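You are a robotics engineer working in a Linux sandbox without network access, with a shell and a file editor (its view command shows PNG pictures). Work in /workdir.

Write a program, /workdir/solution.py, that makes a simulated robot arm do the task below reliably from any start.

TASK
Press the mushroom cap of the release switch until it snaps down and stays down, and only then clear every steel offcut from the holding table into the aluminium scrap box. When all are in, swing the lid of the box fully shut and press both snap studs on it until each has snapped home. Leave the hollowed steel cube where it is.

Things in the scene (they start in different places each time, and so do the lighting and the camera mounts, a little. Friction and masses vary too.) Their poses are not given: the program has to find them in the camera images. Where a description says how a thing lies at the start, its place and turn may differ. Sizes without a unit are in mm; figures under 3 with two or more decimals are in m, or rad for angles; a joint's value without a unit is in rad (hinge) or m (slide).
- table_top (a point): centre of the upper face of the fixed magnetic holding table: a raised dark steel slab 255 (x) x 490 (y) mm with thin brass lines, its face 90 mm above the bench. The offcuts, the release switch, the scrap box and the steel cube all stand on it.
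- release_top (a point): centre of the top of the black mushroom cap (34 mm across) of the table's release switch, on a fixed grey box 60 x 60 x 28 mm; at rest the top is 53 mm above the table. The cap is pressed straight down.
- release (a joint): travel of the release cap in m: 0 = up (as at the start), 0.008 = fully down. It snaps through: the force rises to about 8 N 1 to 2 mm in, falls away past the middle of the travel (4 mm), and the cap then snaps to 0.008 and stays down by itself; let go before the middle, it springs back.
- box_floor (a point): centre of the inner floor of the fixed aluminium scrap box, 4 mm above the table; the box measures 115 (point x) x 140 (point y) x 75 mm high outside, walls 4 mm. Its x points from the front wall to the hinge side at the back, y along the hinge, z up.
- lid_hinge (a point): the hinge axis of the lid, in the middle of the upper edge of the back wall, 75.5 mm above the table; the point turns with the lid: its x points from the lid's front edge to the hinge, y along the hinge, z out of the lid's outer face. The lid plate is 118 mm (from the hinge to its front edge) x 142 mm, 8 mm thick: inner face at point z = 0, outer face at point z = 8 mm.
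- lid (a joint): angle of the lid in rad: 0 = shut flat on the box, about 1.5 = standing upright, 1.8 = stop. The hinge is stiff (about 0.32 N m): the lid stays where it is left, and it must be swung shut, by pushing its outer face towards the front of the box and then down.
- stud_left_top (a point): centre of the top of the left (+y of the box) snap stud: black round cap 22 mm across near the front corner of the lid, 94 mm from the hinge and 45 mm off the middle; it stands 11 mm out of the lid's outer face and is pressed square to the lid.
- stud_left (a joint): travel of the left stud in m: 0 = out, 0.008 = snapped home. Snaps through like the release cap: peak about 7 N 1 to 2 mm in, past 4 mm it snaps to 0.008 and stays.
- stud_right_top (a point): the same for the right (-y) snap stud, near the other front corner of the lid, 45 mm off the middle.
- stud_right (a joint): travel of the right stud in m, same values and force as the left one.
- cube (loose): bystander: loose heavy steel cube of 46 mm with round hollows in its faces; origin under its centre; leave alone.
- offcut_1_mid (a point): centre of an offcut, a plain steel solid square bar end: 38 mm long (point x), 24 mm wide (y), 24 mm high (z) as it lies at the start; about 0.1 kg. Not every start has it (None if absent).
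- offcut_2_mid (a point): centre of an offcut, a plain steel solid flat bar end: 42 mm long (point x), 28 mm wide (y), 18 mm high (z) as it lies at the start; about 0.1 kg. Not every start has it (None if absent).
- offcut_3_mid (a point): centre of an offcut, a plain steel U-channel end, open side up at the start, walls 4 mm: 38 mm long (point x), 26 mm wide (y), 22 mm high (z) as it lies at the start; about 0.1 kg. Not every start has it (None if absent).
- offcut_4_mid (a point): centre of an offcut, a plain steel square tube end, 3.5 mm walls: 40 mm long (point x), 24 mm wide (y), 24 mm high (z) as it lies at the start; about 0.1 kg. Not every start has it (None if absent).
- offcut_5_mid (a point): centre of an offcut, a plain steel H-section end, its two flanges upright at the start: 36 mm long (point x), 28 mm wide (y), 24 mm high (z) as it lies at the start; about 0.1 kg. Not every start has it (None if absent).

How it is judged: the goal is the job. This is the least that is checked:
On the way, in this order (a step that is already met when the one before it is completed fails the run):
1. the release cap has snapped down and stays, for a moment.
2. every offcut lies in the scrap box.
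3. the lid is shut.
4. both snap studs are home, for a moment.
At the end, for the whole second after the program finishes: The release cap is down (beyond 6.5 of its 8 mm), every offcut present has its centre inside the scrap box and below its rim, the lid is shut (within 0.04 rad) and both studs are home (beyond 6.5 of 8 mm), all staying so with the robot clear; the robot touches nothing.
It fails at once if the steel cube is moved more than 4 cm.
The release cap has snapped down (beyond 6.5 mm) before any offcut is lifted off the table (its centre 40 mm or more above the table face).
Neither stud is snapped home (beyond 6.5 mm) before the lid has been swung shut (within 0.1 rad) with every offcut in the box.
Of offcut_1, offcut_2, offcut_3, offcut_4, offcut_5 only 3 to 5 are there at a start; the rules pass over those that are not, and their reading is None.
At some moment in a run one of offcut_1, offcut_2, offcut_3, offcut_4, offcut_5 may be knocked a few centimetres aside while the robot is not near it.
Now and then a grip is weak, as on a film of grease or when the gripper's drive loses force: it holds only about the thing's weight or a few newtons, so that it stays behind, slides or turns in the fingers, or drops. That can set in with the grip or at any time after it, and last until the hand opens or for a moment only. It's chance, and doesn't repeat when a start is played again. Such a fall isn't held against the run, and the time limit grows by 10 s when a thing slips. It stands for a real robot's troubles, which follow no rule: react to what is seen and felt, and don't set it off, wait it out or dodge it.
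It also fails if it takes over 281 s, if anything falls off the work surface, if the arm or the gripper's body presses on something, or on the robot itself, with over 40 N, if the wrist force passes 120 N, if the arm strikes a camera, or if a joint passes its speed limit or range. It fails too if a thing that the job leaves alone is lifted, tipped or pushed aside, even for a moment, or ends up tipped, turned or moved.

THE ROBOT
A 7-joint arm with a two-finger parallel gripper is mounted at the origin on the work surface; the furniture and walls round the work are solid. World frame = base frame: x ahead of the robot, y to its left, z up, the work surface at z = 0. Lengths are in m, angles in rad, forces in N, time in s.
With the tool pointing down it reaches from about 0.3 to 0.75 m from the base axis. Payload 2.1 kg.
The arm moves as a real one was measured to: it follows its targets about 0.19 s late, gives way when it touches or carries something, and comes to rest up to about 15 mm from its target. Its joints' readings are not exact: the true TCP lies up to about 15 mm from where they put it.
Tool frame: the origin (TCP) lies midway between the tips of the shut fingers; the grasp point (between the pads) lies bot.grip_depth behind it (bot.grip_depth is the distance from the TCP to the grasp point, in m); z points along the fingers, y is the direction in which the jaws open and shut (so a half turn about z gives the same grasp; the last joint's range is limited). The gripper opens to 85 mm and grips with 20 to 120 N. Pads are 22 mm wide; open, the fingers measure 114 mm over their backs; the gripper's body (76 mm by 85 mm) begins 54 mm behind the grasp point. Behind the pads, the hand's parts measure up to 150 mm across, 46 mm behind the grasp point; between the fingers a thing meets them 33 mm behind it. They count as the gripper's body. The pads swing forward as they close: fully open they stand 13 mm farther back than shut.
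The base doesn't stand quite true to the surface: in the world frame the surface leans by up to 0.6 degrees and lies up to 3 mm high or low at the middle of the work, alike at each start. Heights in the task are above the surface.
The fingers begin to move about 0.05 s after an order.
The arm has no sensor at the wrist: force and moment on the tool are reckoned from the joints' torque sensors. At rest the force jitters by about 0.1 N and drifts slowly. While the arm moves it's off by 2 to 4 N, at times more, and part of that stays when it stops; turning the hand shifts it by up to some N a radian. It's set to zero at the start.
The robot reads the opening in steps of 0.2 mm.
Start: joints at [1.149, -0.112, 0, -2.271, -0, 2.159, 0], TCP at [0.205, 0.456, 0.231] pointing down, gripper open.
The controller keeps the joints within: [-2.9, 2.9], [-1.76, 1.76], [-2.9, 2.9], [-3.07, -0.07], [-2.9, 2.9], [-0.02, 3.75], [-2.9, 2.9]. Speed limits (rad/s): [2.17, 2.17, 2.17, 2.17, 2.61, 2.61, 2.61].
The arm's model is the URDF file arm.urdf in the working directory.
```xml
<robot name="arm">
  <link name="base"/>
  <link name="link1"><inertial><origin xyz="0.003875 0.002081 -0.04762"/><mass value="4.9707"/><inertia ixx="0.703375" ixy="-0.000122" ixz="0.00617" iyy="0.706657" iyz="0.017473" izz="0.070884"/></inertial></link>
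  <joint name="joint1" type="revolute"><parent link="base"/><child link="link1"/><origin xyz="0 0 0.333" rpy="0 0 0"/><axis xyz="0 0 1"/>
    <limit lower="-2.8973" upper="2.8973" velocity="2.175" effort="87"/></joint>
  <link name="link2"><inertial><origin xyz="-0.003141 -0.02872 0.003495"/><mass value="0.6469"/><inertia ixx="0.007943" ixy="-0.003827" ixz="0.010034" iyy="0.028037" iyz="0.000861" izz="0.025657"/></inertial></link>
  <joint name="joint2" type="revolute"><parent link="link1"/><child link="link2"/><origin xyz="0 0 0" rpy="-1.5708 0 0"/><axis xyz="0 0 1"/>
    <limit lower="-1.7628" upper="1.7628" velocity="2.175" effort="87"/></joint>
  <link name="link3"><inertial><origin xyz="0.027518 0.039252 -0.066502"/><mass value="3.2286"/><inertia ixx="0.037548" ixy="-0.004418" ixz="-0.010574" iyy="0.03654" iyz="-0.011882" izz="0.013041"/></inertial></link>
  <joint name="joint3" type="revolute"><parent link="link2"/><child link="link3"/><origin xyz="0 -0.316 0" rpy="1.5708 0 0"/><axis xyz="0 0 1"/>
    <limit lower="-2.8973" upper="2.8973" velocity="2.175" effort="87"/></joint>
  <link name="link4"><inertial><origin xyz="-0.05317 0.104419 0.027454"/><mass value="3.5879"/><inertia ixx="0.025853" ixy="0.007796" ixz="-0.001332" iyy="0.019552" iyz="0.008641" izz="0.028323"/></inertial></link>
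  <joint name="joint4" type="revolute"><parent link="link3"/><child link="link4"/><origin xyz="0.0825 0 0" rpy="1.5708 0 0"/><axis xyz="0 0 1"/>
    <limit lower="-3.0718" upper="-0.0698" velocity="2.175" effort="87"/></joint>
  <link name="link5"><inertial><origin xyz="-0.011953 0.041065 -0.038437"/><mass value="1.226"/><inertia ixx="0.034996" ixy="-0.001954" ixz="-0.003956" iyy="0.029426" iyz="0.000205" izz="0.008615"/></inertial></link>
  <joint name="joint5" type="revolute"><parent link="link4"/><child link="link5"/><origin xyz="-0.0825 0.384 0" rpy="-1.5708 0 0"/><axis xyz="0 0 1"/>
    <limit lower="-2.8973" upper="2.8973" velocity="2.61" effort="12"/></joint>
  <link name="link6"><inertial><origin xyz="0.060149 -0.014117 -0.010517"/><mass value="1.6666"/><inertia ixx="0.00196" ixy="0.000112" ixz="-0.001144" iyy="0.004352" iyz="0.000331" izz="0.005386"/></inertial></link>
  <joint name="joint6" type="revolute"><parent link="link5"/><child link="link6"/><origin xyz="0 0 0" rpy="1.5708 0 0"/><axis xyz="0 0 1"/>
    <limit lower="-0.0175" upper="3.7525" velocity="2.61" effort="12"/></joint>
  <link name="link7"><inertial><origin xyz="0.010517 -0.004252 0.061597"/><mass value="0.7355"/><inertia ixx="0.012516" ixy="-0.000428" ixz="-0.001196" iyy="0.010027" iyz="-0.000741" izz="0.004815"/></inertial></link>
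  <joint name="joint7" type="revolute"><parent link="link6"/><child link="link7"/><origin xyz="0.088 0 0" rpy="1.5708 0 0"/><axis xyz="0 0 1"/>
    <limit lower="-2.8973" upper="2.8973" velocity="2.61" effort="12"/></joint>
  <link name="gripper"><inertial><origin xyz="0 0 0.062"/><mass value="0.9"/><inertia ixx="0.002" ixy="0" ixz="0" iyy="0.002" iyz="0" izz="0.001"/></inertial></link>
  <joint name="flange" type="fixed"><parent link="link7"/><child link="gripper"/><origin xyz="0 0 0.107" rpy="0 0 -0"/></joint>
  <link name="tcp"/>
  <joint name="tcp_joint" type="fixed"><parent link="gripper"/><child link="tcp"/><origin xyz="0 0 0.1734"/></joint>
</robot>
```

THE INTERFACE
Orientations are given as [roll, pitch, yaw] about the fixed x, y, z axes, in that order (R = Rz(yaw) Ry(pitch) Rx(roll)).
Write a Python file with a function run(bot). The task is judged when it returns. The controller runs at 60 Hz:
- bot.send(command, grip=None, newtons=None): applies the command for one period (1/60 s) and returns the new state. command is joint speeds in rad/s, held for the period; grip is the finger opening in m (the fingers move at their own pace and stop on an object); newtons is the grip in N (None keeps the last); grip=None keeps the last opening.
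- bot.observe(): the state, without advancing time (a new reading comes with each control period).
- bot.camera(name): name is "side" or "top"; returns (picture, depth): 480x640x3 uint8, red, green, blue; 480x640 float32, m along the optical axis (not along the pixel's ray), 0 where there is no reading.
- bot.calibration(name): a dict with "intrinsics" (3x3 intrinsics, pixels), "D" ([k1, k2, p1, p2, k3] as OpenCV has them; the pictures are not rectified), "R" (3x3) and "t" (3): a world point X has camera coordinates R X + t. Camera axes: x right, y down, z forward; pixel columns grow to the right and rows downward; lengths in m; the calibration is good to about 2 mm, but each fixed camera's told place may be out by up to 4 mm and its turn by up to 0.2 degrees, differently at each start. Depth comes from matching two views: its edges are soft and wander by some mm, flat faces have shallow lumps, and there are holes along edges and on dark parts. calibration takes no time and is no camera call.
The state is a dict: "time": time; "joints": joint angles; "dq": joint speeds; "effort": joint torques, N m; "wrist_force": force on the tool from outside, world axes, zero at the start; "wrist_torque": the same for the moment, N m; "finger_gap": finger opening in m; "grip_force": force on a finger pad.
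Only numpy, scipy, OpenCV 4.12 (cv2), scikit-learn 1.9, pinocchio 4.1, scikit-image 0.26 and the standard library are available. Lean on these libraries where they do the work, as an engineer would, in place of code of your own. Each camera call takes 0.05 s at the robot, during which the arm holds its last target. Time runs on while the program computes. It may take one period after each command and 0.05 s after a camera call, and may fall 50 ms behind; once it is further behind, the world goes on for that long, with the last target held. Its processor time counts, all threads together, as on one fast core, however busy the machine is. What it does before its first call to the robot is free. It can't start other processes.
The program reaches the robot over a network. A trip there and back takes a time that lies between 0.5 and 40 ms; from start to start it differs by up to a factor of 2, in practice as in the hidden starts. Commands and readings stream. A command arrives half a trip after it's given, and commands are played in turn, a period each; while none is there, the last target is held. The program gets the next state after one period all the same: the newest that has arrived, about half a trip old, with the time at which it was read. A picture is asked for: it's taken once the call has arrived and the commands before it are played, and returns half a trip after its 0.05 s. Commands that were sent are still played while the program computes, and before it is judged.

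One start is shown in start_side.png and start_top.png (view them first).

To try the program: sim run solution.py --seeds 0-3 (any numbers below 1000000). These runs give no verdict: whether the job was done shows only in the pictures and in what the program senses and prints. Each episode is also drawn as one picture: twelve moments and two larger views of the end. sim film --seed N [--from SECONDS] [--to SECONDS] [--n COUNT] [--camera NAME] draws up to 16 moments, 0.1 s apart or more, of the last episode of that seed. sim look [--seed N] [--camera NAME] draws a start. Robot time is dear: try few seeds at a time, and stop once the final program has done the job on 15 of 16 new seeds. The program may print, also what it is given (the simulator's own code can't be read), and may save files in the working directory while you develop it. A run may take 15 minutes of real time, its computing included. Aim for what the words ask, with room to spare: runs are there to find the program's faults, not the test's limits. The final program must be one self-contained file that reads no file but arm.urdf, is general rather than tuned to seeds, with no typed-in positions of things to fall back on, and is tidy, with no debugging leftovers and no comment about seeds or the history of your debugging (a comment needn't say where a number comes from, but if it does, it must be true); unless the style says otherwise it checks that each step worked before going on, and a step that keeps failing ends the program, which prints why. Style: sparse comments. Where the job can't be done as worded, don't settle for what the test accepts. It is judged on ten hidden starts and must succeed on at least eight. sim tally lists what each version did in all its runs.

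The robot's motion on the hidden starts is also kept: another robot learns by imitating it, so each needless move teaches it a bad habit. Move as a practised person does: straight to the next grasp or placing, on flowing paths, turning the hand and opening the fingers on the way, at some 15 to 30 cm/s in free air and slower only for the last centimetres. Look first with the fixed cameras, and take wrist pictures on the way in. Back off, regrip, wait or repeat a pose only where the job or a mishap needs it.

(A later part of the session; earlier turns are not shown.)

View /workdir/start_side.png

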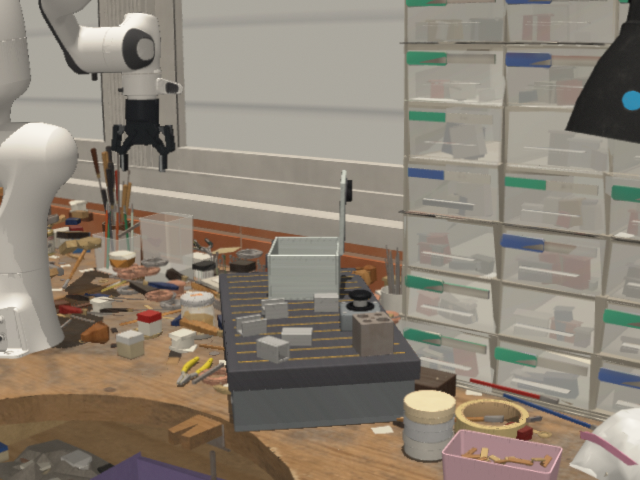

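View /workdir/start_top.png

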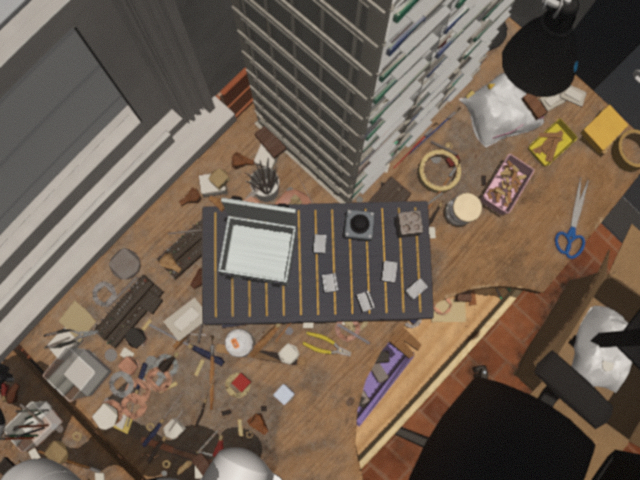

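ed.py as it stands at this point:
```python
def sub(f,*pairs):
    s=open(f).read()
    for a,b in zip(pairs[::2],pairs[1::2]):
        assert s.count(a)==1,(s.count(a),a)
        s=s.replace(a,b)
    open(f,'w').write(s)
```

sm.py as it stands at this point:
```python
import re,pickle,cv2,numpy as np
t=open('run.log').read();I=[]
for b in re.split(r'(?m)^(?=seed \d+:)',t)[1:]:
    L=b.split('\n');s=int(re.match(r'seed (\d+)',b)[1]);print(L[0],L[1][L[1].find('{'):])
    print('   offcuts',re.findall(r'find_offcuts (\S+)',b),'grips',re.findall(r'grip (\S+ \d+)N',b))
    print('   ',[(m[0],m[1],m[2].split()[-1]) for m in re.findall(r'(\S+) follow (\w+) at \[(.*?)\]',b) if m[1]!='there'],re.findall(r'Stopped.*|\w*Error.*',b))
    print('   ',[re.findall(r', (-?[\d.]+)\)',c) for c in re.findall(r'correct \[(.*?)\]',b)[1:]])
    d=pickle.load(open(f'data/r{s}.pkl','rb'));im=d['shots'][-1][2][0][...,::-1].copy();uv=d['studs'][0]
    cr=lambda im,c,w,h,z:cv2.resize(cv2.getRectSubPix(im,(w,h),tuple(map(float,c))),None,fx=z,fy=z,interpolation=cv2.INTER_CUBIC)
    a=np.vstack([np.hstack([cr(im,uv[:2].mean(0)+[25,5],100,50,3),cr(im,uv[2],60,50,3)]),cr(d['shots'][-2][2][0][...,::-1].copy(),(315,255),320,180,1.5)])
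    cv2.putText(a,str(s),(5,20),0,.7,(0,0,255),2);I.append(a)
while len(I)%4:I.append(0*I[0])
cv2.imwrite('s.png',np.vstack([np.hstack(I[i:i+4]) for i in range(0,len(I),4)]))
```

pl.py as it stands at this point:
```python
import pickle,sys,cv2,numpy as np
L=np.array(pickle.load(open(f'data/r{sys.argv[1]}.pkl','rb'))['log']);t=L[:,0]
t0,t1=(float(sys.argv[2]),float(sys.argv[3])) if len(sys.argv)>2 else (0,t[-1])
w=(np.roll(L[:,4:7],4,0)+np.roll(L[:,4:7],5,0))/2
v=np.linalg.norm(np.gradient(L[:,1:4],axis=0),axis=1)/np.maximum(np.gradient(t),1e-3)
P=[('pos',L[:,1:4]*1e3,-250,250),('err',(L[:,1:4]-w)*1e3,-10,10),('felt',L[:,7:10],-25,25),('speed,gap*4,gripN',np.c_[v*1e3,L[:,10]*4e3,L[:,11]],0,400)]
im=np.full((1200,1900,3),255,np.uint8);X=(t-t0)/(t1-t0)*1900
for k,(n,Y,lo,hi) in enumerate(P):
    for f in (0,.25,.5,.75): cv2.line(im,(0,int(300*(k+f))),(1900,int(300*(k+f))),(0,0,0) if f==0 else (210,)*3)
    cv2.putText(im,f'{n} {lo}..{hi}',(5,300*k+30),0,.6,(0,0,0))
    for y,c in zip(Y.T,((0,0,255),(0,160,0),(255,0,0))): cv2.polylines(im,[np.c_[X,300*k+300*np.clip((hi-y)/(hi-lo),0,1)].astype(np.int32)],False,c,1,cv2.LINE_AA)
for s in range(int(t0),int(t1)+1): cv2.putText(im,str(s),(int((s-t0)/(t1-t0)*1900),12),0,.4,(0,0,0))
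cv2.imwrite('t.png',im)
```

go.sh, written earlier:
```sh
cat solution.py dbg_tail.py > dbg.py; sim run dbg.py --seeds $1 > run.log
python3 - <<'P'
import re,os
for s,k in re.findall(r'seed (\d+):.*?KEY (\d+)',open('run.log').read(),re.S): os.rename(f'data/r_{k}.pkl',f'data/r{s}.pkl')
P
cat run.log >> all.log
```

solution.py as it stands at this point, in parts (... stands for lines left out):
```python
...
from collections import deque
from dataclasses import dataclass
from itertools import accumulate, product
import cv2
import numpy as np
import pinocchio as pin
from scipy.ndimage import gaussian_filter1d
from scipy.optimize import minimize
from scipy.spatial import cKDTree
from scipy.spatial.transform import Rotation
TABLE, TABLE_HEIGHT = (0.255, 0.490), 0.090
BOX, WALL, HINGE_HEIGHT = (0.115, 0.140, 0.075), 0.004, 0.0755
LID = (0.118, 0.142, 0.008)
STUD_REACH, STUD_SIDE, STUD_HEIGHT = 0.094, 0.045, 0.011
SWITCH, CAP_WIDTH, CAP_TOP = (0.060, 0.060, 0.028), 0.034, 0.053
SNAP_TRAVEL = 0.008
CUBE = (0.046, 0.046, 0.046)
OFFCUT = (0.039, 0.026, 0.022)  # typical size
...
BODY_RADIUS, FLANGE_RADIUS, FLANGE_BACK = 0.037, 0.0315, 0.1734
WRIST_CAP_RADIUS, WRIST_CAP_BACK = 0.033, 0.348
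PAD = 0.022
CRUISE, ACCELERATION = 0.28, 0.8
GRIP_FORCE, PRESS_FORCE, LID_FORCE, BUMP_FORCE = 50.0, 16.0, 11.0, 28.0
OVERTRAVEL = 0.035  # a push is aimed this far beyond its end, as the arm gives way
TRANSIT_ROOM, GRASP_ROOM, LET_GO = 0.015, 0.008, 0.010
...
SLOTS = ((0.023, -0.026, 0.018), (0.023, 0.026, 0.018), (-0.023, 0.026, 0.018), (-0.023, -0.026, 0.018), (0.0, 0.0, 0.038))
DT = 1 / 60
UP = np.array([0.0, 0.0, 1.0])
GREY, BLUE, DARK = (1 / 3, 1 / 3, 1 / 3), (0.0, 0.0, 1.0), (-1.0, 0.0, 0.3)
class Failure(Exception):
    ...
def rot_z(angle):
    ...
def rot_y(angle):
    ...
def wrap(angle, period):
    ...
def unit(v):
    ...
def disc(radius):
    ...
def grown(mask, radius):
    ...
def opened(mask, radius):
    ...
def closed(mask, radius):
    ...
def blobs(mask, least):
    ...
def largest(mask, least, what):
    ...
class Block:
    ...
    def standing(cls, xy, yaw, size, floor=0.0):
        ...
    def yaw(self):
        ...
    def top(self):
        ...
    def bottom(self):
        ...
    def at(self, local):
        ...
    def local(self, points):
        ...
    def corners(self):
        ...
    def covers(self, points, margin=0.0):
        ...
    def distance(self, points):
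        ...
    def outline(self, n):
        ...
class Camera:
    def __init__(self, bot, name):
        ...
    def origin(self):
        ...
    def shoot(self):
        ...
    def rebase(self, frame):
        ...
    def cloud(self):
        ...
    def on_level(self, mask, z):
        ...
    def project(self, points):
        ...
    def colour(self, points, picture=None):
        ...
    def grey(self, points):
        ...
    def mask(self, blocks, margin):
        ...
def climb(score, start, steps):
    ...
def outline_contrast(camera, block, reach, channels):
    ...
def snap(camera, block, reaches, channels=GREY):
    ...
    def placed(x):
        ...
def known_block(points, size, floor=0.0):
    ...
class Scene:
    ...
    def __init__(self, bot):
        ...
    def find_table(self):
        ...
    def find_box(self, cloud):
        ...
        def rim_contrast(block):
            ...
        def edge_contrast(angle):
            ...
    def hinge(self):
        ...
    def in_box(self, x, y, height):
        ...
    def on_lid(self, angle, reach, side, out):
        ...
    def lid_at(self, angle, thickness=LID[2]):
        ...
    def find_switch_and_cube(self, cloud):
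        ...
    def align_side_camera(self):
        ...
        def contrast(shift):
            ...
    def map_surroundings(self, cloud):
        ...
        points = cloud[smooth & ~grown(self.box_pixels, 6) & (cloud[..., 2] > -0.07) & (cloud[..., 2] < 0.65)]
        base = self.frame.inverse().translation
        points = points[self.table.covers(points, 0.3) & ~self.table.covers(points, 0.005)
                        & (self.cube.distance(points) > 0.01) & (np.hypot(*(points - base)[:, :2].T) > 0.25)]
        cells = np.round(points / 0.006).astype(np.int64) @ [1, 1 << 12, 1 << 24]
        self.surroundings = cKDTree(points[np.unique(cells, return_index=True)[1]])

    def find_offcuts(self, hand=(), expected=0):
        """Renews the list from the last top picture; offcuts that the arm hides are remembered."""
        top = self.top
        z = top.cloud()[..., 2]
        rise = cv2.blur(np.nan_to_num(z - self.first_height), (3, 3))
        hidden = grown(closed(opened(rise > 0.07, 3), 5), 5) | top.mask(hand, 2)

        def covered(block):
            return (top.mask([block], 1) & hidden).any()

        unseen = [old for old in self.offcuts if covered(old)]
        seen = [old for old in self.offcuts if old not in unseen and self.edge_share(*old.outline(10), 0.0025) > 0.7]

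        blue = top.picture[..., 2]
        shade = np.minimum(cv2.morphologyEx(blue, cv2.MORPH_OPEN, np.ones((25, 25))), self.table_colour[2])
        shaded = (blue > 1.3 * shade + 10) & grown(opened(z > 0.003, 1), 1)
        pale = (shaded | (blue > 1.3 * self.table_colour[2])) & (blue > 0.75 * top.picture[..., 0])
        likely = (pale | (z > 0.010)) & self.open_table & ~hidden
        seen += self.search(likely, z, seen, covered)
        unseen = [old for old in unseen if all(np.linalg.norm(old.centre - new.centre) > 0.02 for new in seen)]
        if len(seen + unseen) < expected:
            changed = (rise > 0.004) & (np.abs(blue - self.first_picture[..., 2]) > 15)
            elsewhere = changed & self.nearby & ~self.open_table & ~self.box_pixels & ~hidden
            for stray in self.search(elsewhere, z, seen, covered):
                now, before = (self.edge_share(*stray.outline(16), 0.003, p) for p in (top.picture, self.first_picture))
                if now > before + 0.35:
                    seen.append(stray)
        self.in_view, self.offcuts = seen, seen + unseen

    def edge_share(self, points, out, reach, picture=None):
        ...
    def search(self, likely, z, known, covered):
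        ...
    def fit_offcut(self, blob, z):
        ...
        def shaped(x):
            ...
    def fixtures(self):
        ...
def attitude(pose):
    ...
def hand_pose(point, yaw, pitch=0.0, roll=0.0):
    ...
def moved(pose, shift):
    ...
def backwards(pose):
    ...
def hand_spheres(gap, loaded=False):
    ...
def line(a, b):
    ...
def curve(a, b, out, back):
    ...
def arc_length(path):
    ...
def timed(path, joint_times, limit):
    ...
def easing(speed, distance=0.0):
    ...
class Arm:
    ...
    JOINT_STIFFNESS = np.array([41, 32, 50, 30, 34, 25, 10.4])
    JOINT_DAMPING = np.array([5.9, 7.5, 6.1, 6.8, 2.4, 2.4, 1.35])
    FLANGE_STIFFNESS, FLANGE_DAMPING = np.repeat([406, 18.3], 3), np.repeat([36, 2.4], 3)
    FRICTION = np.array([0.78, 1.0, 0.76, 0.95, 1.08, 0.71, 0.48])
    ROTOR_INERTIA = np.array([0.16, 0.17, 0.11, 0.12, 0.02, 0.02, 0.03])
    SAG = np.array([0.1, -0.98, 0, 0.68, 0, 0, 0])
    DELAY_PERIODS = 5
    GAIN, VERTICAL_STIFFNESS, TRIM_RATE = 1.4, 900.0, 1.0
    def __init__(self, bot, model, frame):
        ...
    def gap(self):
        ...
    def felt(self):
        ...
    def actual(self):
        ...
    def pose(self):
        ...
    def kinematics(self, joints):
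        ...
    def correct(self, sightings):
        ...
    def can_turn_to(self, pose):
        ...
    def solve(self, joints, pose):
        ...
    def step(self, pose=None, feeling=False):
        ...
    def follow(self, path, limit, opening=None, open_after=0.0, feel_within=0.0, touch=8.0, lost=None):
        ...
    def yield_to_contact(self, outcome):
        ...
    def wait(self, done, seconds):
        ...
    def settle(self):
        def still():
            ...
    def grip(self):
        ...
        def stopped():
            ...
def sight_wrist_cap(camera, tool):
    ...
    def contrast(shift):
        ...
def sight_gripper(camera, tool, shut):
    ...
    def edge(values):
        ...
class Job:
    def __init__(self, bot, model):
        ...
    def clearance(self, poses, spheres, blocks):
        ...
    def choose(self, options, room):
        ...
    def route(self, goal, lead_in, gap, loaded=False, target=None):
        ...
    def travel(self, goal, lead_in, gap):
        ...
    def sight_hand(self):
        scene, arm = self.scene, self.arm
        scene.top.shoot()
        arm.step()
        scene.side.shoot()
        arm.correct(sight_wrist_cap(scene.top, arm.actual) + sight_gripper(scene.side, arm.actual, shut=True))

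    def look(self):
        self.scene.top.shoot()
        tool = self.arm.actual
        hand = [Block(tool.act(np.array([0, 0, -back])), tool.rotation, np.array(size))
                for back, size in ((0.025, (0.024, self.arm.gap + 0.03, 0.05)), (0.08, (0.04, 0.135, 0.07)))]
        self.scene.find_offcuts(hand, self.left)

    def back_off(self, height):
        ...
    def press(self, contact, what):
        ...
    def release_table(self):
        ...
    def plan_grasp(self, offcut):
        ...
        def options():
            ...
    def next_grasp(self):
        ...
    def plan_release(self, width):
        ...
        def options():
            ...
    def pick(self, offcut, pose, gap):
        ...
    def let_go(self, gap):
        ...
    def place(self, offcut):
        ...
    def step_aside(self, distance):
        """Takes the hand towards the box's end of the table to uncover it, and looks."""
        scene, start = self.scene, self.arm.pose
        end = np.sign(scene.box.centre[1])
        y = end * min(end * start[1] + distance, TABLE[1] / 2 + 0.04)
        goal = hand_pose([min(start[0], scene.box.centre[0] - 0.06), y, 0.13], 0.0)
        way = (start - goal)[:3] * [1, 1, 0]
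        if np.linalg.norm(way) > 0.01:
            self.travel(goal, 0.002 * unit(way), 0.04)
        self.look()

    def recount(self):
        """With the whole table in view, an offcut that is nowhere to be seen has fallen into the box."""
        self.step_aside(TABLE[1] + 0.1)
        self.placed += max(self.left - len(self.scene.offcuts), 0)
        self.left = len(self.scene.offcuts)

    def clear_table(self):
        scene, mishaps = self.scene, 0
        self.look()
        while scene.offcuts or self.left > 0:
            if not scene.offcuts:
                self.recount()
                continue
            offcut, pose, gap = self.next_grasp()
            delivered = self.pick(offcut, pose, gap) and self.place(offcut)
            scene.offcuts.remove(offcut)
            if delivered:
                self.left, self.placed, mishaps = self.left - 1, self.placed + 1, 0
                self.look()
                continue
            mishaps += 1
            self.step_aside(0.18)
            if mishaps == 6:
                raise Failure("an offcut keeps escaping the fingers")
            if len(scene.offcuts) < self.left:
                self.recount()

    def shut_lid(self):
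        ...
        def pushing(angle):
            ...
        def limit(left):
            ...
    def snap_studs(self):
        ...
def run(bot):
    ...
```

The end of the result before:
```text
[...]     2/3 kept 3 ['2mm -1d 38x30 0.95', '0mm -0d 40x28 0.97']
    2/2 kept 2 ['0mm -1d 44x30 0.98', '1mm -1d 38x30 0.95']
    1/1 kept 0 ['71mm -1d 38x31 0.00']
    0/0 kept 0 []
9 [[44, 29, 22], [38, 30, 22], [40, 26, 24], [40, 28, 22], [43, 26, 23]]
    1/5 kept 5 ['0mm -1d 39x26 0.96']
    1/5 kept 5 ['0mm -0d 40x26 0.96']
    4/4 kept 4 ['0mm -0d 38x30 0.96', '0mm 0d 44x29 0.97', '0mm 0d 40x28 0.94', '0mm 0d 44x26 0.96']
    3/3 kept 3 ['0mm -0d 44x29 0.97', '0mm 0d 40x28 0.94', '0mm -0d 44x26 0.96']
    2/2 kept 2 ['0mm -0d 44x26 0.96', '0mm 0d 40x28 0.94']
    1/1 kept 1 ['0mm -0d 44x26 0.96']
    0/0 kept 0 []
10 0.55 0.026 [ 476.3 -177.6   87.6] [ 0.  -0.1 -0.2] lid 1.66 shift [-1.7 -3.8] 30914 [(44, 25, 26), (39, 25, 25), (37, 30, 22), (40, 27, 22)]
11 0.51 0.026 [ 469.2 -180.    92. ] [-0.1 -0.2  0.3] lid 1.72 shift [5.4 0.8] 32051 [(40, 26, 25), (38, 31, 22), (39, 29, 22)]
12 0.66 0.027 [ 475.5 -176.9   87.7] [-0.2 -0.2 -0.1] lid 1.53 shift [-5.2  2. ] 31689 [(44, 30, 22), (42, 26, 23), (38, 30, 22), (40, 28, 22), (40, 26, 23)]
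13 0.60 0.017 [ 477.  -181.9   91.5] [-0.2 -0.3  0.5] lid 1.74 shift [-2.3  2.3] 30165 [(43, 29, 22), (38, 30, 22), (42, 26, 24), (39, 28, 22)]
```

```bash
cd /workdir; python3 - <<'E'
from ed import sub
sub('solution.py','hand=(), expected=0):','hand=(), expected=0, strays=False):',
'''        unseen = [old for old in unseen if all(np.linalg.norm(old.centre - new.centre) > 0.02 for new in seen)]
        if len(seen + unseen) < expected:''','''        unseen = [old for old in unseen
                  if len(seen) < expected and all(np.linalg.norm(old.centre - new.centre) > 0.02 for new in seen)]
        if strays and len(seen + unseen) < expected:''','def look(self):','def look(self, strays=False):','(hand, self.left)','(hand, self.left, strays)',
''' 0.04)
        self.look()
''',''' 0.04)
''','to uncover it, and looks.','to uncover it.','''(TABLE[1] + 0.1)
''','''(TABLE[1] + 0.1)
        self.look(strays=True)
''','''            self.step_aside(0.18)
''','''            self.step_aside(0.18)
            self.look()
''')
E
cat > inj.py <<'E'
_place=Job.place;_st={'n':0,'d':None,'k':0};_rng=np.random.default_rng()
def _p(s,o):
    _st['n']+=1;_st['d']=_rng.uniform(-.015,.07) if _st['n'] in(1,3,5) else None
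    r=_place(s,o);_st['d']=None;return r
Job.place=_p
def _send(s,c,grip=None,newtons=None):
    if _st['d'] is not None and _J[0].scene.box.covers(_J[0].arm.actual.translation,_st['d']+.015):
        print('DROP',round(_st['d'],3));_st['d']=None;_st['k']=12
    if _st['k']: _st['k']-=1;grip=.034
    return s.b.send(c,grip=grip,newtons=newtons)
_Bot.send=_send
E
sed -i 's/dbg_tail.py >/dbg_tail.py $2 >/' go.sh; bash go.sh 10-15 inj.py; python3 sm.py; grep -E "^seed .*ran|find_off|DROP" run.log | cut -c1-170
```

View /workdir/s.png

```text
seed 10: ran (24.39 s, 0.57 s of it while the program computed) {'wrist_N': 62.44, 'joint_speed': 0.92}
   offcuts ['4/4', '2/4', '3/3', '3/3'] grips ['27.0 50', '0.0 0']
    [('5.33', 'touched', '46.2'), ('9.21', 'lost', '75.'), ('18.86', 'bumped', '-1.6'), ('22.98', 'bumped', '16.8')] ['Stopped: the hand met something on its way']
    [['1.2', '1.6', '-1.2', '-0.9', '-2.2'], []]
seed 11: ran (1.56 s, 0.16 s of it while the program computed) {'wrist_N': 0.03, 'joint_speed': 0.0}
   offcuts [] grips []
    [] ['Stopped: cannot see the release cap']
    []
seed 10: ran (24.39 s, 0.57 s of it while the program computed)
     0.40 find_offcuts 4/4 [12, -5, 44, 25, 27] [-75, -41, 39, 25, 26] [-5, -194, 37, 30, 22] [-75, -198, 40, 27, 22]
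     5.38 find_offcuts 2/4 [-5, -194, 37, 30, 22] [-75, -198, 40, 27, 22] [12, -5, 44, 25, 27] [-75, -41, 39, 25, 26]
    DROP 0.036
    10.79 find_offcuts 3/3 [-75, -198, 40, 27, 22] [12, -5, 44, 25, 27] [-75, -41, 39, 25, 26]
    10.84 find_offcuts 3/3 [-75, -198, 40, 27, 22] [12, -5, 44, 25, 27] [-75, -41, 39, 25, 26]
seed 11: ran (1.56 s, 0.16 s of it while the program computed)
     0.31 find_offcuts 5/5 [-51, -207, 44, 30, 22] [-36, 27, 42, 26, 23] [-82, -91, 38, 30, 22] [20, -81, 40, 28, 22] [7, -180, 40, 26, 23]
     5.72 find_offcuts 1/5 [-51, -207, 44, 30, 22] [-36, 27, 42, 26, 23] [-82, -91, 38, 30, 22] [20, -81, 40, 28, 22] [7, -180, 40, 26, 23]
    DROP 0.011
    11.90 find_offcuts 4/4 [-36, 27, 42, 26, 23] [-82, -91, 38, 30, 22] [20, -81, 40, 28, 22] [7, -180, 40, 26, 23]
    11.95 find_offcuts 4/4 [-36, 27, 42, 26, 23] [-82, -91, 38, 30, 22] [20, -81, 40, 28, 22] [7, -180, 40, 26, 23]
     0.53 find_offcuts 4/4 [-80, -53, 44, 29, 22] [-79, -122, 37, 30, 22] [-65, -9, 42, 26, 24] [-5, -96, 39, 28, 22]
     5.92 find_offcuts 0/4 [-80, -53, 44, 29, 22] [-79, -122, 37, 30, 22] [-65, -9, 42, 26, 24] [-5, -96, 39, 28, 22]
    DROP 0.049
    11.66 find_offcuts 4/4 [-80, -53, 44, 29, 22] [-79, -122, 37, 30, 22] [-65, -9, 42, 26, 24] [25, 80, 27, 23, 24]
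     0.33 find_offcuts 3/3 [-21, -22, 39, 28, 22] [-19, -167, 38, 30, 22] [26, -72, 40, 26, 22]
     5.67 find_offcuts 0/3 [-21, -22, 39, 28, 22] [-19, -167, 38, 30, 22] [26, -72, 40, 26, 22]
    10.13 find_offcuts 2/3 [26, -72, 40, 26, 22] [-17, -164, 38, 30, 22] [-21, -22, 39, 28, 22]
seed 15: ran (26.02 s, 0.53 s of it while the program computed)
     0.54 find_offcuts 5/5 [9, -57, 43, 29, 22] [-12, -195, 37, 30, 22] [-14, -129, 40, 25, 25] [-79, -42, 39, 28, 22] [-2, 21, 43, 25, 22]
     5.57 find_offcuts 2/5 [-12, -195, 37, 30, 22] [-14, -129, 40, 25, 25] [9, -57, 43, 29, 22] [-79, -42, 39, 28, 22] [-2, 21, 43, 25, 22]
    DROP 0.013
    11.53 find_offcuts 4/4 [-12, -195, 37, 30, 22] [9, -57, 43, 29, 22] [-79, -42, 39, 28, 22] [-2, 21, 43, 25, 22]
    11.58 find_offcuts 4/4 [-12, -195, 37, 30, 22] [9, -57, 43, 29, 22] [-79, -42, 39, 28, 22] [-2, 21, 43, 25, 22]
Traceback (most recent call last):
  File "/workdir/sm.py", line 8, in <module>
    d=pickle.load(open(f'data/r{s}.pkl','rb'));im=d['shots'][-1][2][0][...,::-1].copy();uv=d['studs'][0]
                                                                                           ~^^^^^^^^^
KeyError: 'studs'
```

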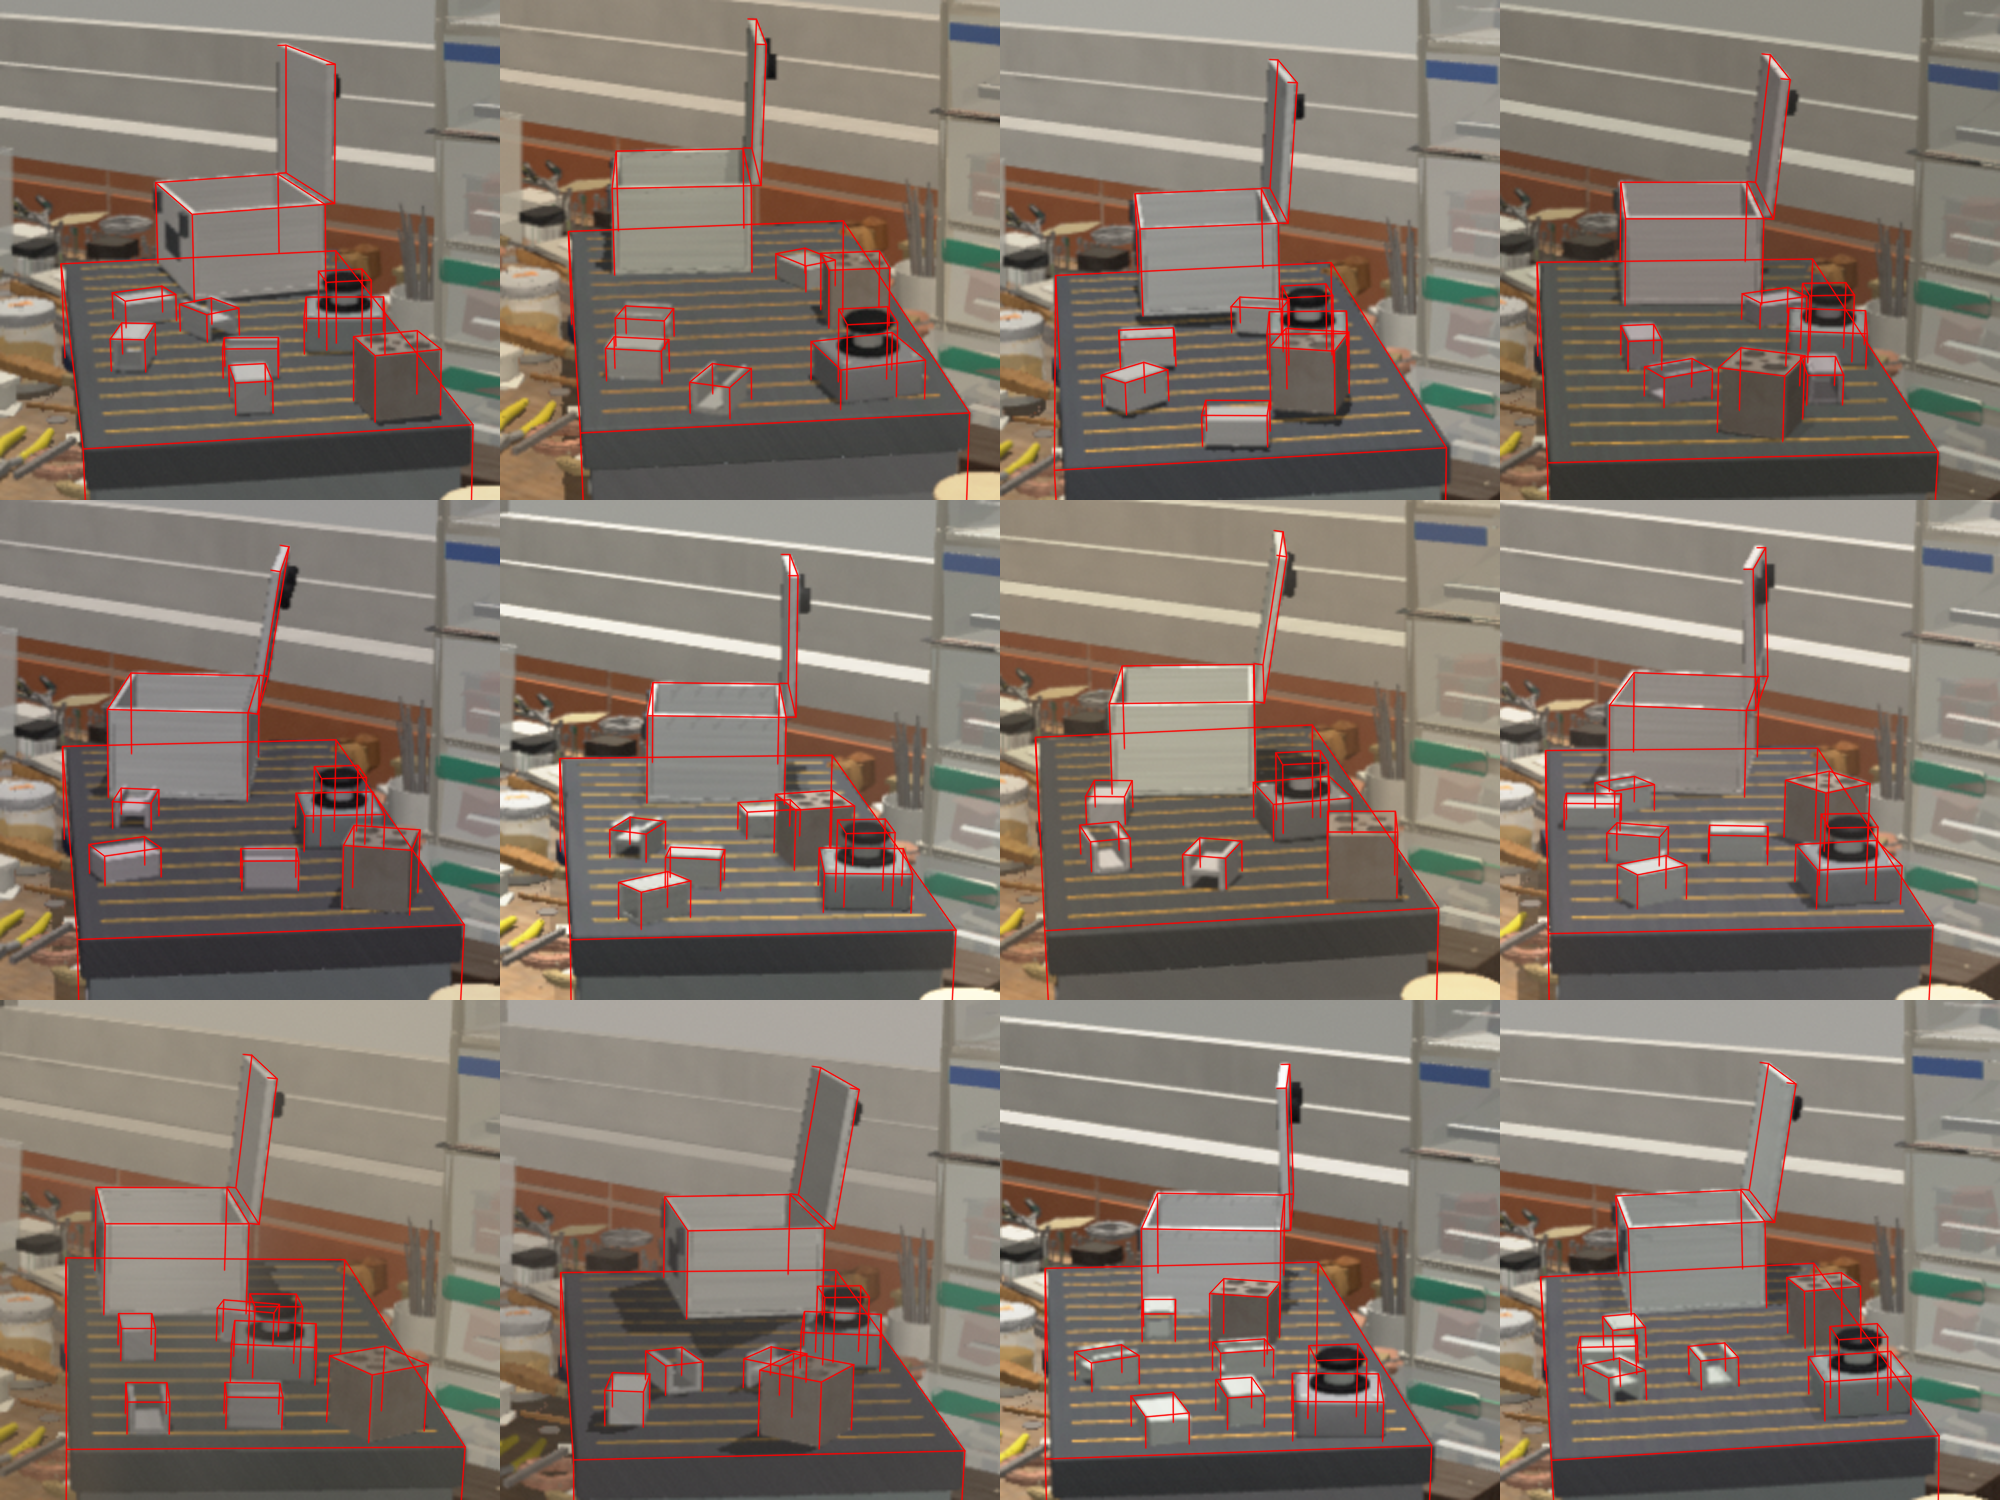

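```bash
cd /workdir; grep -v find_off run.log | cut -c1-190; python3 pl.py 10
```

View /workdir/t.png

```text
seed 10: ran (24.39 s, 0.57 s of it while the program computed)
  peaks (forces smoothed over 0.04 s; joint_speed as a share of its limit): {'wrist_N': 62.44, 'joint_speed': 0.92}
  printed:
     0.40 correct [(0.148, -4.3), (0.1734, -5.5)] [ 2.2  3.   2.2 -3.5  0.7 -2.2 -0.  -1.8 -0.2 -2.2]
     4.07 follow there at [ 22.7 -83.5  78.2] err [0.4 1.1 0.2] ori [0. 0. 0.] F [-0.2  0.1 -0.1] gap 0.0
     4.19 correct [(0.348, 1.2), (0.348, 1.6), (0.148, -1.2), (0.062, -0.9), (0.1734, -2.2)] [ 1.9  6.7  1.7 -2.7 -1.5 -7.4 -0.  -2.  -1.1 -1.6]
     5.33 follow touched at [ 21.5 -83.3  46.2] err [-0.9  1.3 36.2] ori [0. 0. 0.] F [-7.   3.8 21.7] gap -0.0
     6.91 follow there at [  -4.9 -193.2    4.3] err [-0.3  0.7  0.3] ori [-2.8  0.   0. ] F [ 0.2  0.5 -0.9] gap 56.0
     7.24 grip 27.0 50N err [ 0.4 -0.1  0.5] F [ 0.3  0.3 -1. ]
    DROP 0.036
     9.21 follow lost at [-25.5 118.3  75. ] err [-7.4 12.2 57. ] ori [  1.8 -13.5  -7.3] F [-0.1 -0.9 -1.5] gap 0.0
    10.74 follow there at [-102.8  284.4  130.5] err [-0.9 -0.6  0.5] ori [0. 0. 0.] F [ 0.2 -0.7  0.2] gap 40.0
    18.86 follow bumped at [  81.  -276.1   -1.6] err [  70.7 -271.7   -7.8] ori [-16.    3.2  11. ] F [ 3.2 -7.2 54.9] gap 40.0
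    19.68 grip 0.0 0N err [112.7 -81.6 697.7] F [ 1.6 -0.7  2.9]
    22.98 follow bumped at [ -88.4 -125.6   16.8] err [  13.5  -30.8 -113.2] ori [0. 0. 0.] F [10.7  1.8 18.1] gap 51.1
    Stopped: the hand met something on its way
    END 23.0
    23.09 correct [] [ 1.9  6.7  1.7 -2.7 -1.5 -7.4 -0.  -2.  -1.1 -1.6]
    KEY 110584
seed 11: ran (1.56 s, 0.16 s of it while the program computed)
  peaks (forces smoothed over 0.04 s; joint_speed as a share of its limit): {'wrist_N': 0.03, 'joint_speed': 0.0}
  printed:
    Stopped: cannot see the release cap
    END 0.3
    KEY 348158
seed 12: stopped at 20.70 s: the arm or the gripper's body pressed on something with over 40 N (gripper body/arm wrist3 on bench_b_c12) (20.7 s, 0.42 s of it while the program computed)
  peaks (forces smoothed over 0.04 s; joint_speed as a share of its limit): {'wrist_N': 51.88, 'joint_speed': 0.88}
  printed:
     0.31 correct [(0.148, -4.5), (0.1734, -7.3)] [ 2.2  4.   2.2 -4.5  0.7 -2.7 -0.  -1.8 -0.3 -2.9]
     4.39 follow there at [  70.9 -200.4   78. ] err [0.4 0.6 0. ] ori [0. 0. 0.] F [0.2 0.6 0. ] gap 0.0
     4.52 correct [(0.348, 0.1), (0.348, 0.8), (0.148, -0.1), (0.062, 1.6), (0.1734, 0.0)] [ 2.   3.8  2.3 -4.2  1.8 -1.5 -0.  -1.8 -1.  -3.2]
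     5.67 follow touched at [  69.1 -201.1   45.9] err [-1.3 -0.1 35.9] ori [0. 0. 0.] F [-5.9  4.4 22.3] gap -0.0
     7.72 follow there at [ -50.4 -206.6    4.5] err [0.1 0.4 0.5] ori [-80.2   0.    0. ] F [ 0.2 -0.7 -0.6] gap 55.6
     8.05 grip 26.6 51N err [ 0.4 -0.1  0.8] F [ 0.1 -0.3 -0.2]
    DROP 0.011
    10.32 follow lost at [ 35.8 121.4  68. ] err [-3.9 11.1 50. ] ori [ -9.1 -14.7  -4.6] F [ 0.6 -1.2 -1. ] gap 0.0
    11.85 follow there at [-38.7 284.7 129.9] err [ 0.2 -0.3 -0.1] ori [0. 0. 0.] F [ 0.3 -0.5  0.7] gap 40.0
seed 13: stopped at 38.99 s: the arm or the gripper's body pressed on something with over 40 N (arm wrist1 on cabinet_tower_c3) (38.99 s, 0.62 s of it while the program computed)
  peaks (forces smoothed over 0.04 s; joint_speed as a share of its limit): {'wrist_N': 89.24, 'joint_speed': 0.99}
  printed:
     0.53 correct [(0.148, -1.7), (0.1734, -1.7)] [ 0.9  0.9  0.9 -1.1  0.3 -0.7 -0.  -0.7 -0.1 -0.6]
     4.56 follow there at [  88.4 -169.9   78.1] err [0.4 0.6 0.1] ori [0. 0. 0.] F [-0.3  0.8  0.4] gap 0.0
     4.68 correct [(0.348, 1.2), (0.348, 0.7), (0.148, 0.3), (0.062, 0.4), (0.1734, -2.8)] [ 1.2  6.7  1.   0.9 -1.  -0.4 -0.  -0.9 -0.5 -0.1]
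     5.82 follow touched at [  87.2 -169.6   45.2] err [-0.8  0.8 35.2] ori [0. 0. 0.] F [-6.6  3.  24.8] gap -0.0
     7.96 follow there at [ -5.4 -95.4   4.5] err [0.1 0.4 0.5] ori [-82.9   0.    0. ] F [-0.1 -0.2 -0.4] gap 54.2
     8.29 grip 25.0 51N err [0.6 0.2 0.7] F [ 0.6  0.1 -0.9]
    DROP 0.049
    10.11 follow lost at [ 25.4 149.1  99.7] err [-1.2  9.5 81.7] ori [  0.9 -13.7  -0.2] F [-0.3  0.4 -0.4] gap 0.0
    11.61 follow there at [-56.8 284.5 130. ] err [ 0.  -0.5 -0. ] ori [0. 0. 0.] F [ 0.2 -0.8 -0.3] gap 40.0
seed 14: stopped at 16.95 s: the force at the wrist passed 120 N (16.95 s, 0.53 s of it while the program computed)
  peaks (forces smoothed over 0.04 s; joint_speed as a share of its limit): {'wrist_N': 183.82, 'joint_speed': 0.66}
  printed:
     0.33 correct [(0.148, -9.0), (0.1734, -1.9)] [ 5.   0.5  5.  -2.2  1.5 -2.1 -0.  -4.  -0.3 -0.5]
     4.38 follow there at [  77.8 -187.7   78.1] err [0.2 0.2 0.1] ori [0. 0. 0.] F [0.1 0.2 0.1] gap 0.0
     4.50 correct [(0.348, -0.4), (0.348, -0.7), (0.148, -3.7), (0.062, -2.6), (0.1734, -1.4)] [ 4.2  3.5  3.4 -2.8 -2.7 -6.9 -0.  -5.1  1.6  0.9]
     5.62 follow touched at [  77.2 -186.5   46.5] err [-0.4  1.4 36.5] ori [0. 0. 0.] F [-7.3  3.9 22.3] gap -0.0
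     7.42 follow there at [ -19.3 -166.7    4.3] err [-0.3 -0.1  0.3] ori [-51.7   0.    0. ] F [ 0.3 -0.  -0.5] gap 56.2
     7.75 grip 27.0 51N err [-0.  -0.5  0.5] F [0.2 0.3 0.8]
     8.52 follow lost at [ -14.3 -116.8   80.3] err [ -43.5 -257.8   62.3] ori [  2.9 -13.4  -7.6] F [0.4 2.1 0.7] gap 0.0
    10.08 follow there at [-54.6  62.4 130.2] err [ 0.6 -0.1  0.2] ori [0. 0. 0.] F [ 0.4 -0.3 -0. ] gap 40.0
seed 15: ran (26.02 s, 0.53 s of it while the program computed)
  peaks (forces smoothed over 0.04 s; joint_speed as a share of its limit): {'wrist_N': 78.47, 'joint_speed': 0.56}
  printed:
     0.54 correct [(0.148, -4.4), (0.1734, -3.6)] [ 2.3  1.8  2.3 -2.5  0.7 -1.7 -0.  -1.8 -0.2 -1.3]
     4.17 follow there at [ 64.  -55.2  80.4] err [0.1 0.5 0.2] ori [  0.    0.  -11.5] F [-0.2  0.4 -0.1] gap 0.0
     4.30 correct [(0.348, -0.5), (0.348, -0.0), (0.148, -4.0), (0.062, -4.3), (0.1734, 0.5)] [  0.7   2.7   0.5  -5.2  -3.3 -10.9   0.   -2.9   1.3   1. ]
     5.52 follow touched at [ 62.7 -54.   46.2] err [-1.2  1.6 34. ] ori [  0.    0.  -11.5] F [-9.5  4.5 24. ] gap -0.0
     7.55 follow there at [ -14.1 -129.2    4.5] err [-0.3 -0.2  0.5] ori [-79.6   0.    0. ] F [-0.9 -0.1 -0.1] gap 51.3
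     7.87 grip 23.0 51N err [ 0.  -0.4  0.4] F [ 0.5 -0.6 -0.4]
    DROP 0.013
     9.98 follow lost at [  0.2 158.5  78.5] err [-17.5  12.1  60.5] ori [  8.1 -11.7 -15.6] F [ 0.5 -0.5  0. ] gap 0.0
    11.48 follow there at [-69.9 284.4 130.7] err [-1.2 -0.6  0.7] ori [0. 0. 0.] F [ 0.6 -0.8 -0.4] gap 40.0
    19.65 follow bumped at [  19.8 -325.1  -82.6] err [  21.4 -346.1  -86.6] ori [89.1  0.   0. ] F [11.8 -7.6 57.2] gap 40.0
    20.47 grip 0.0 1N err [-1.4 -4.3  1.6] F [ 0.  -0.9 -0. ]
    24.60 follow bumped at [ -13.9 -284.4  -50. ] err [  54.8 -137.8 -180. ] ori [0. 0. 0.] F [ 18.9 -20.2  19.3] gap 50.9
    Stopped: the hand met something on its way
    END 24.6
    24.73 correct [(0.148, 1.1), (0.062, -1.3), (0.1734, 1.7)] [  3.2   0.9  -1.6  -7.   -2.3 -13.2  -0.   -2.    1.    1.2]
    KEY 50458
seed 10 drawn, picture: /workdir/pics/film_35_10.png
seed 12 drawn, picture: /workdir/pics/film_35_12.png
seed 13 drawn, picture: /workdir/pics/film_35_13.png
seed 14 drawn, picture: /workdir/pics/film_35_14.png
seed 15 drawn, picture: /workdir/pics/film_35_15.png
6 run
```

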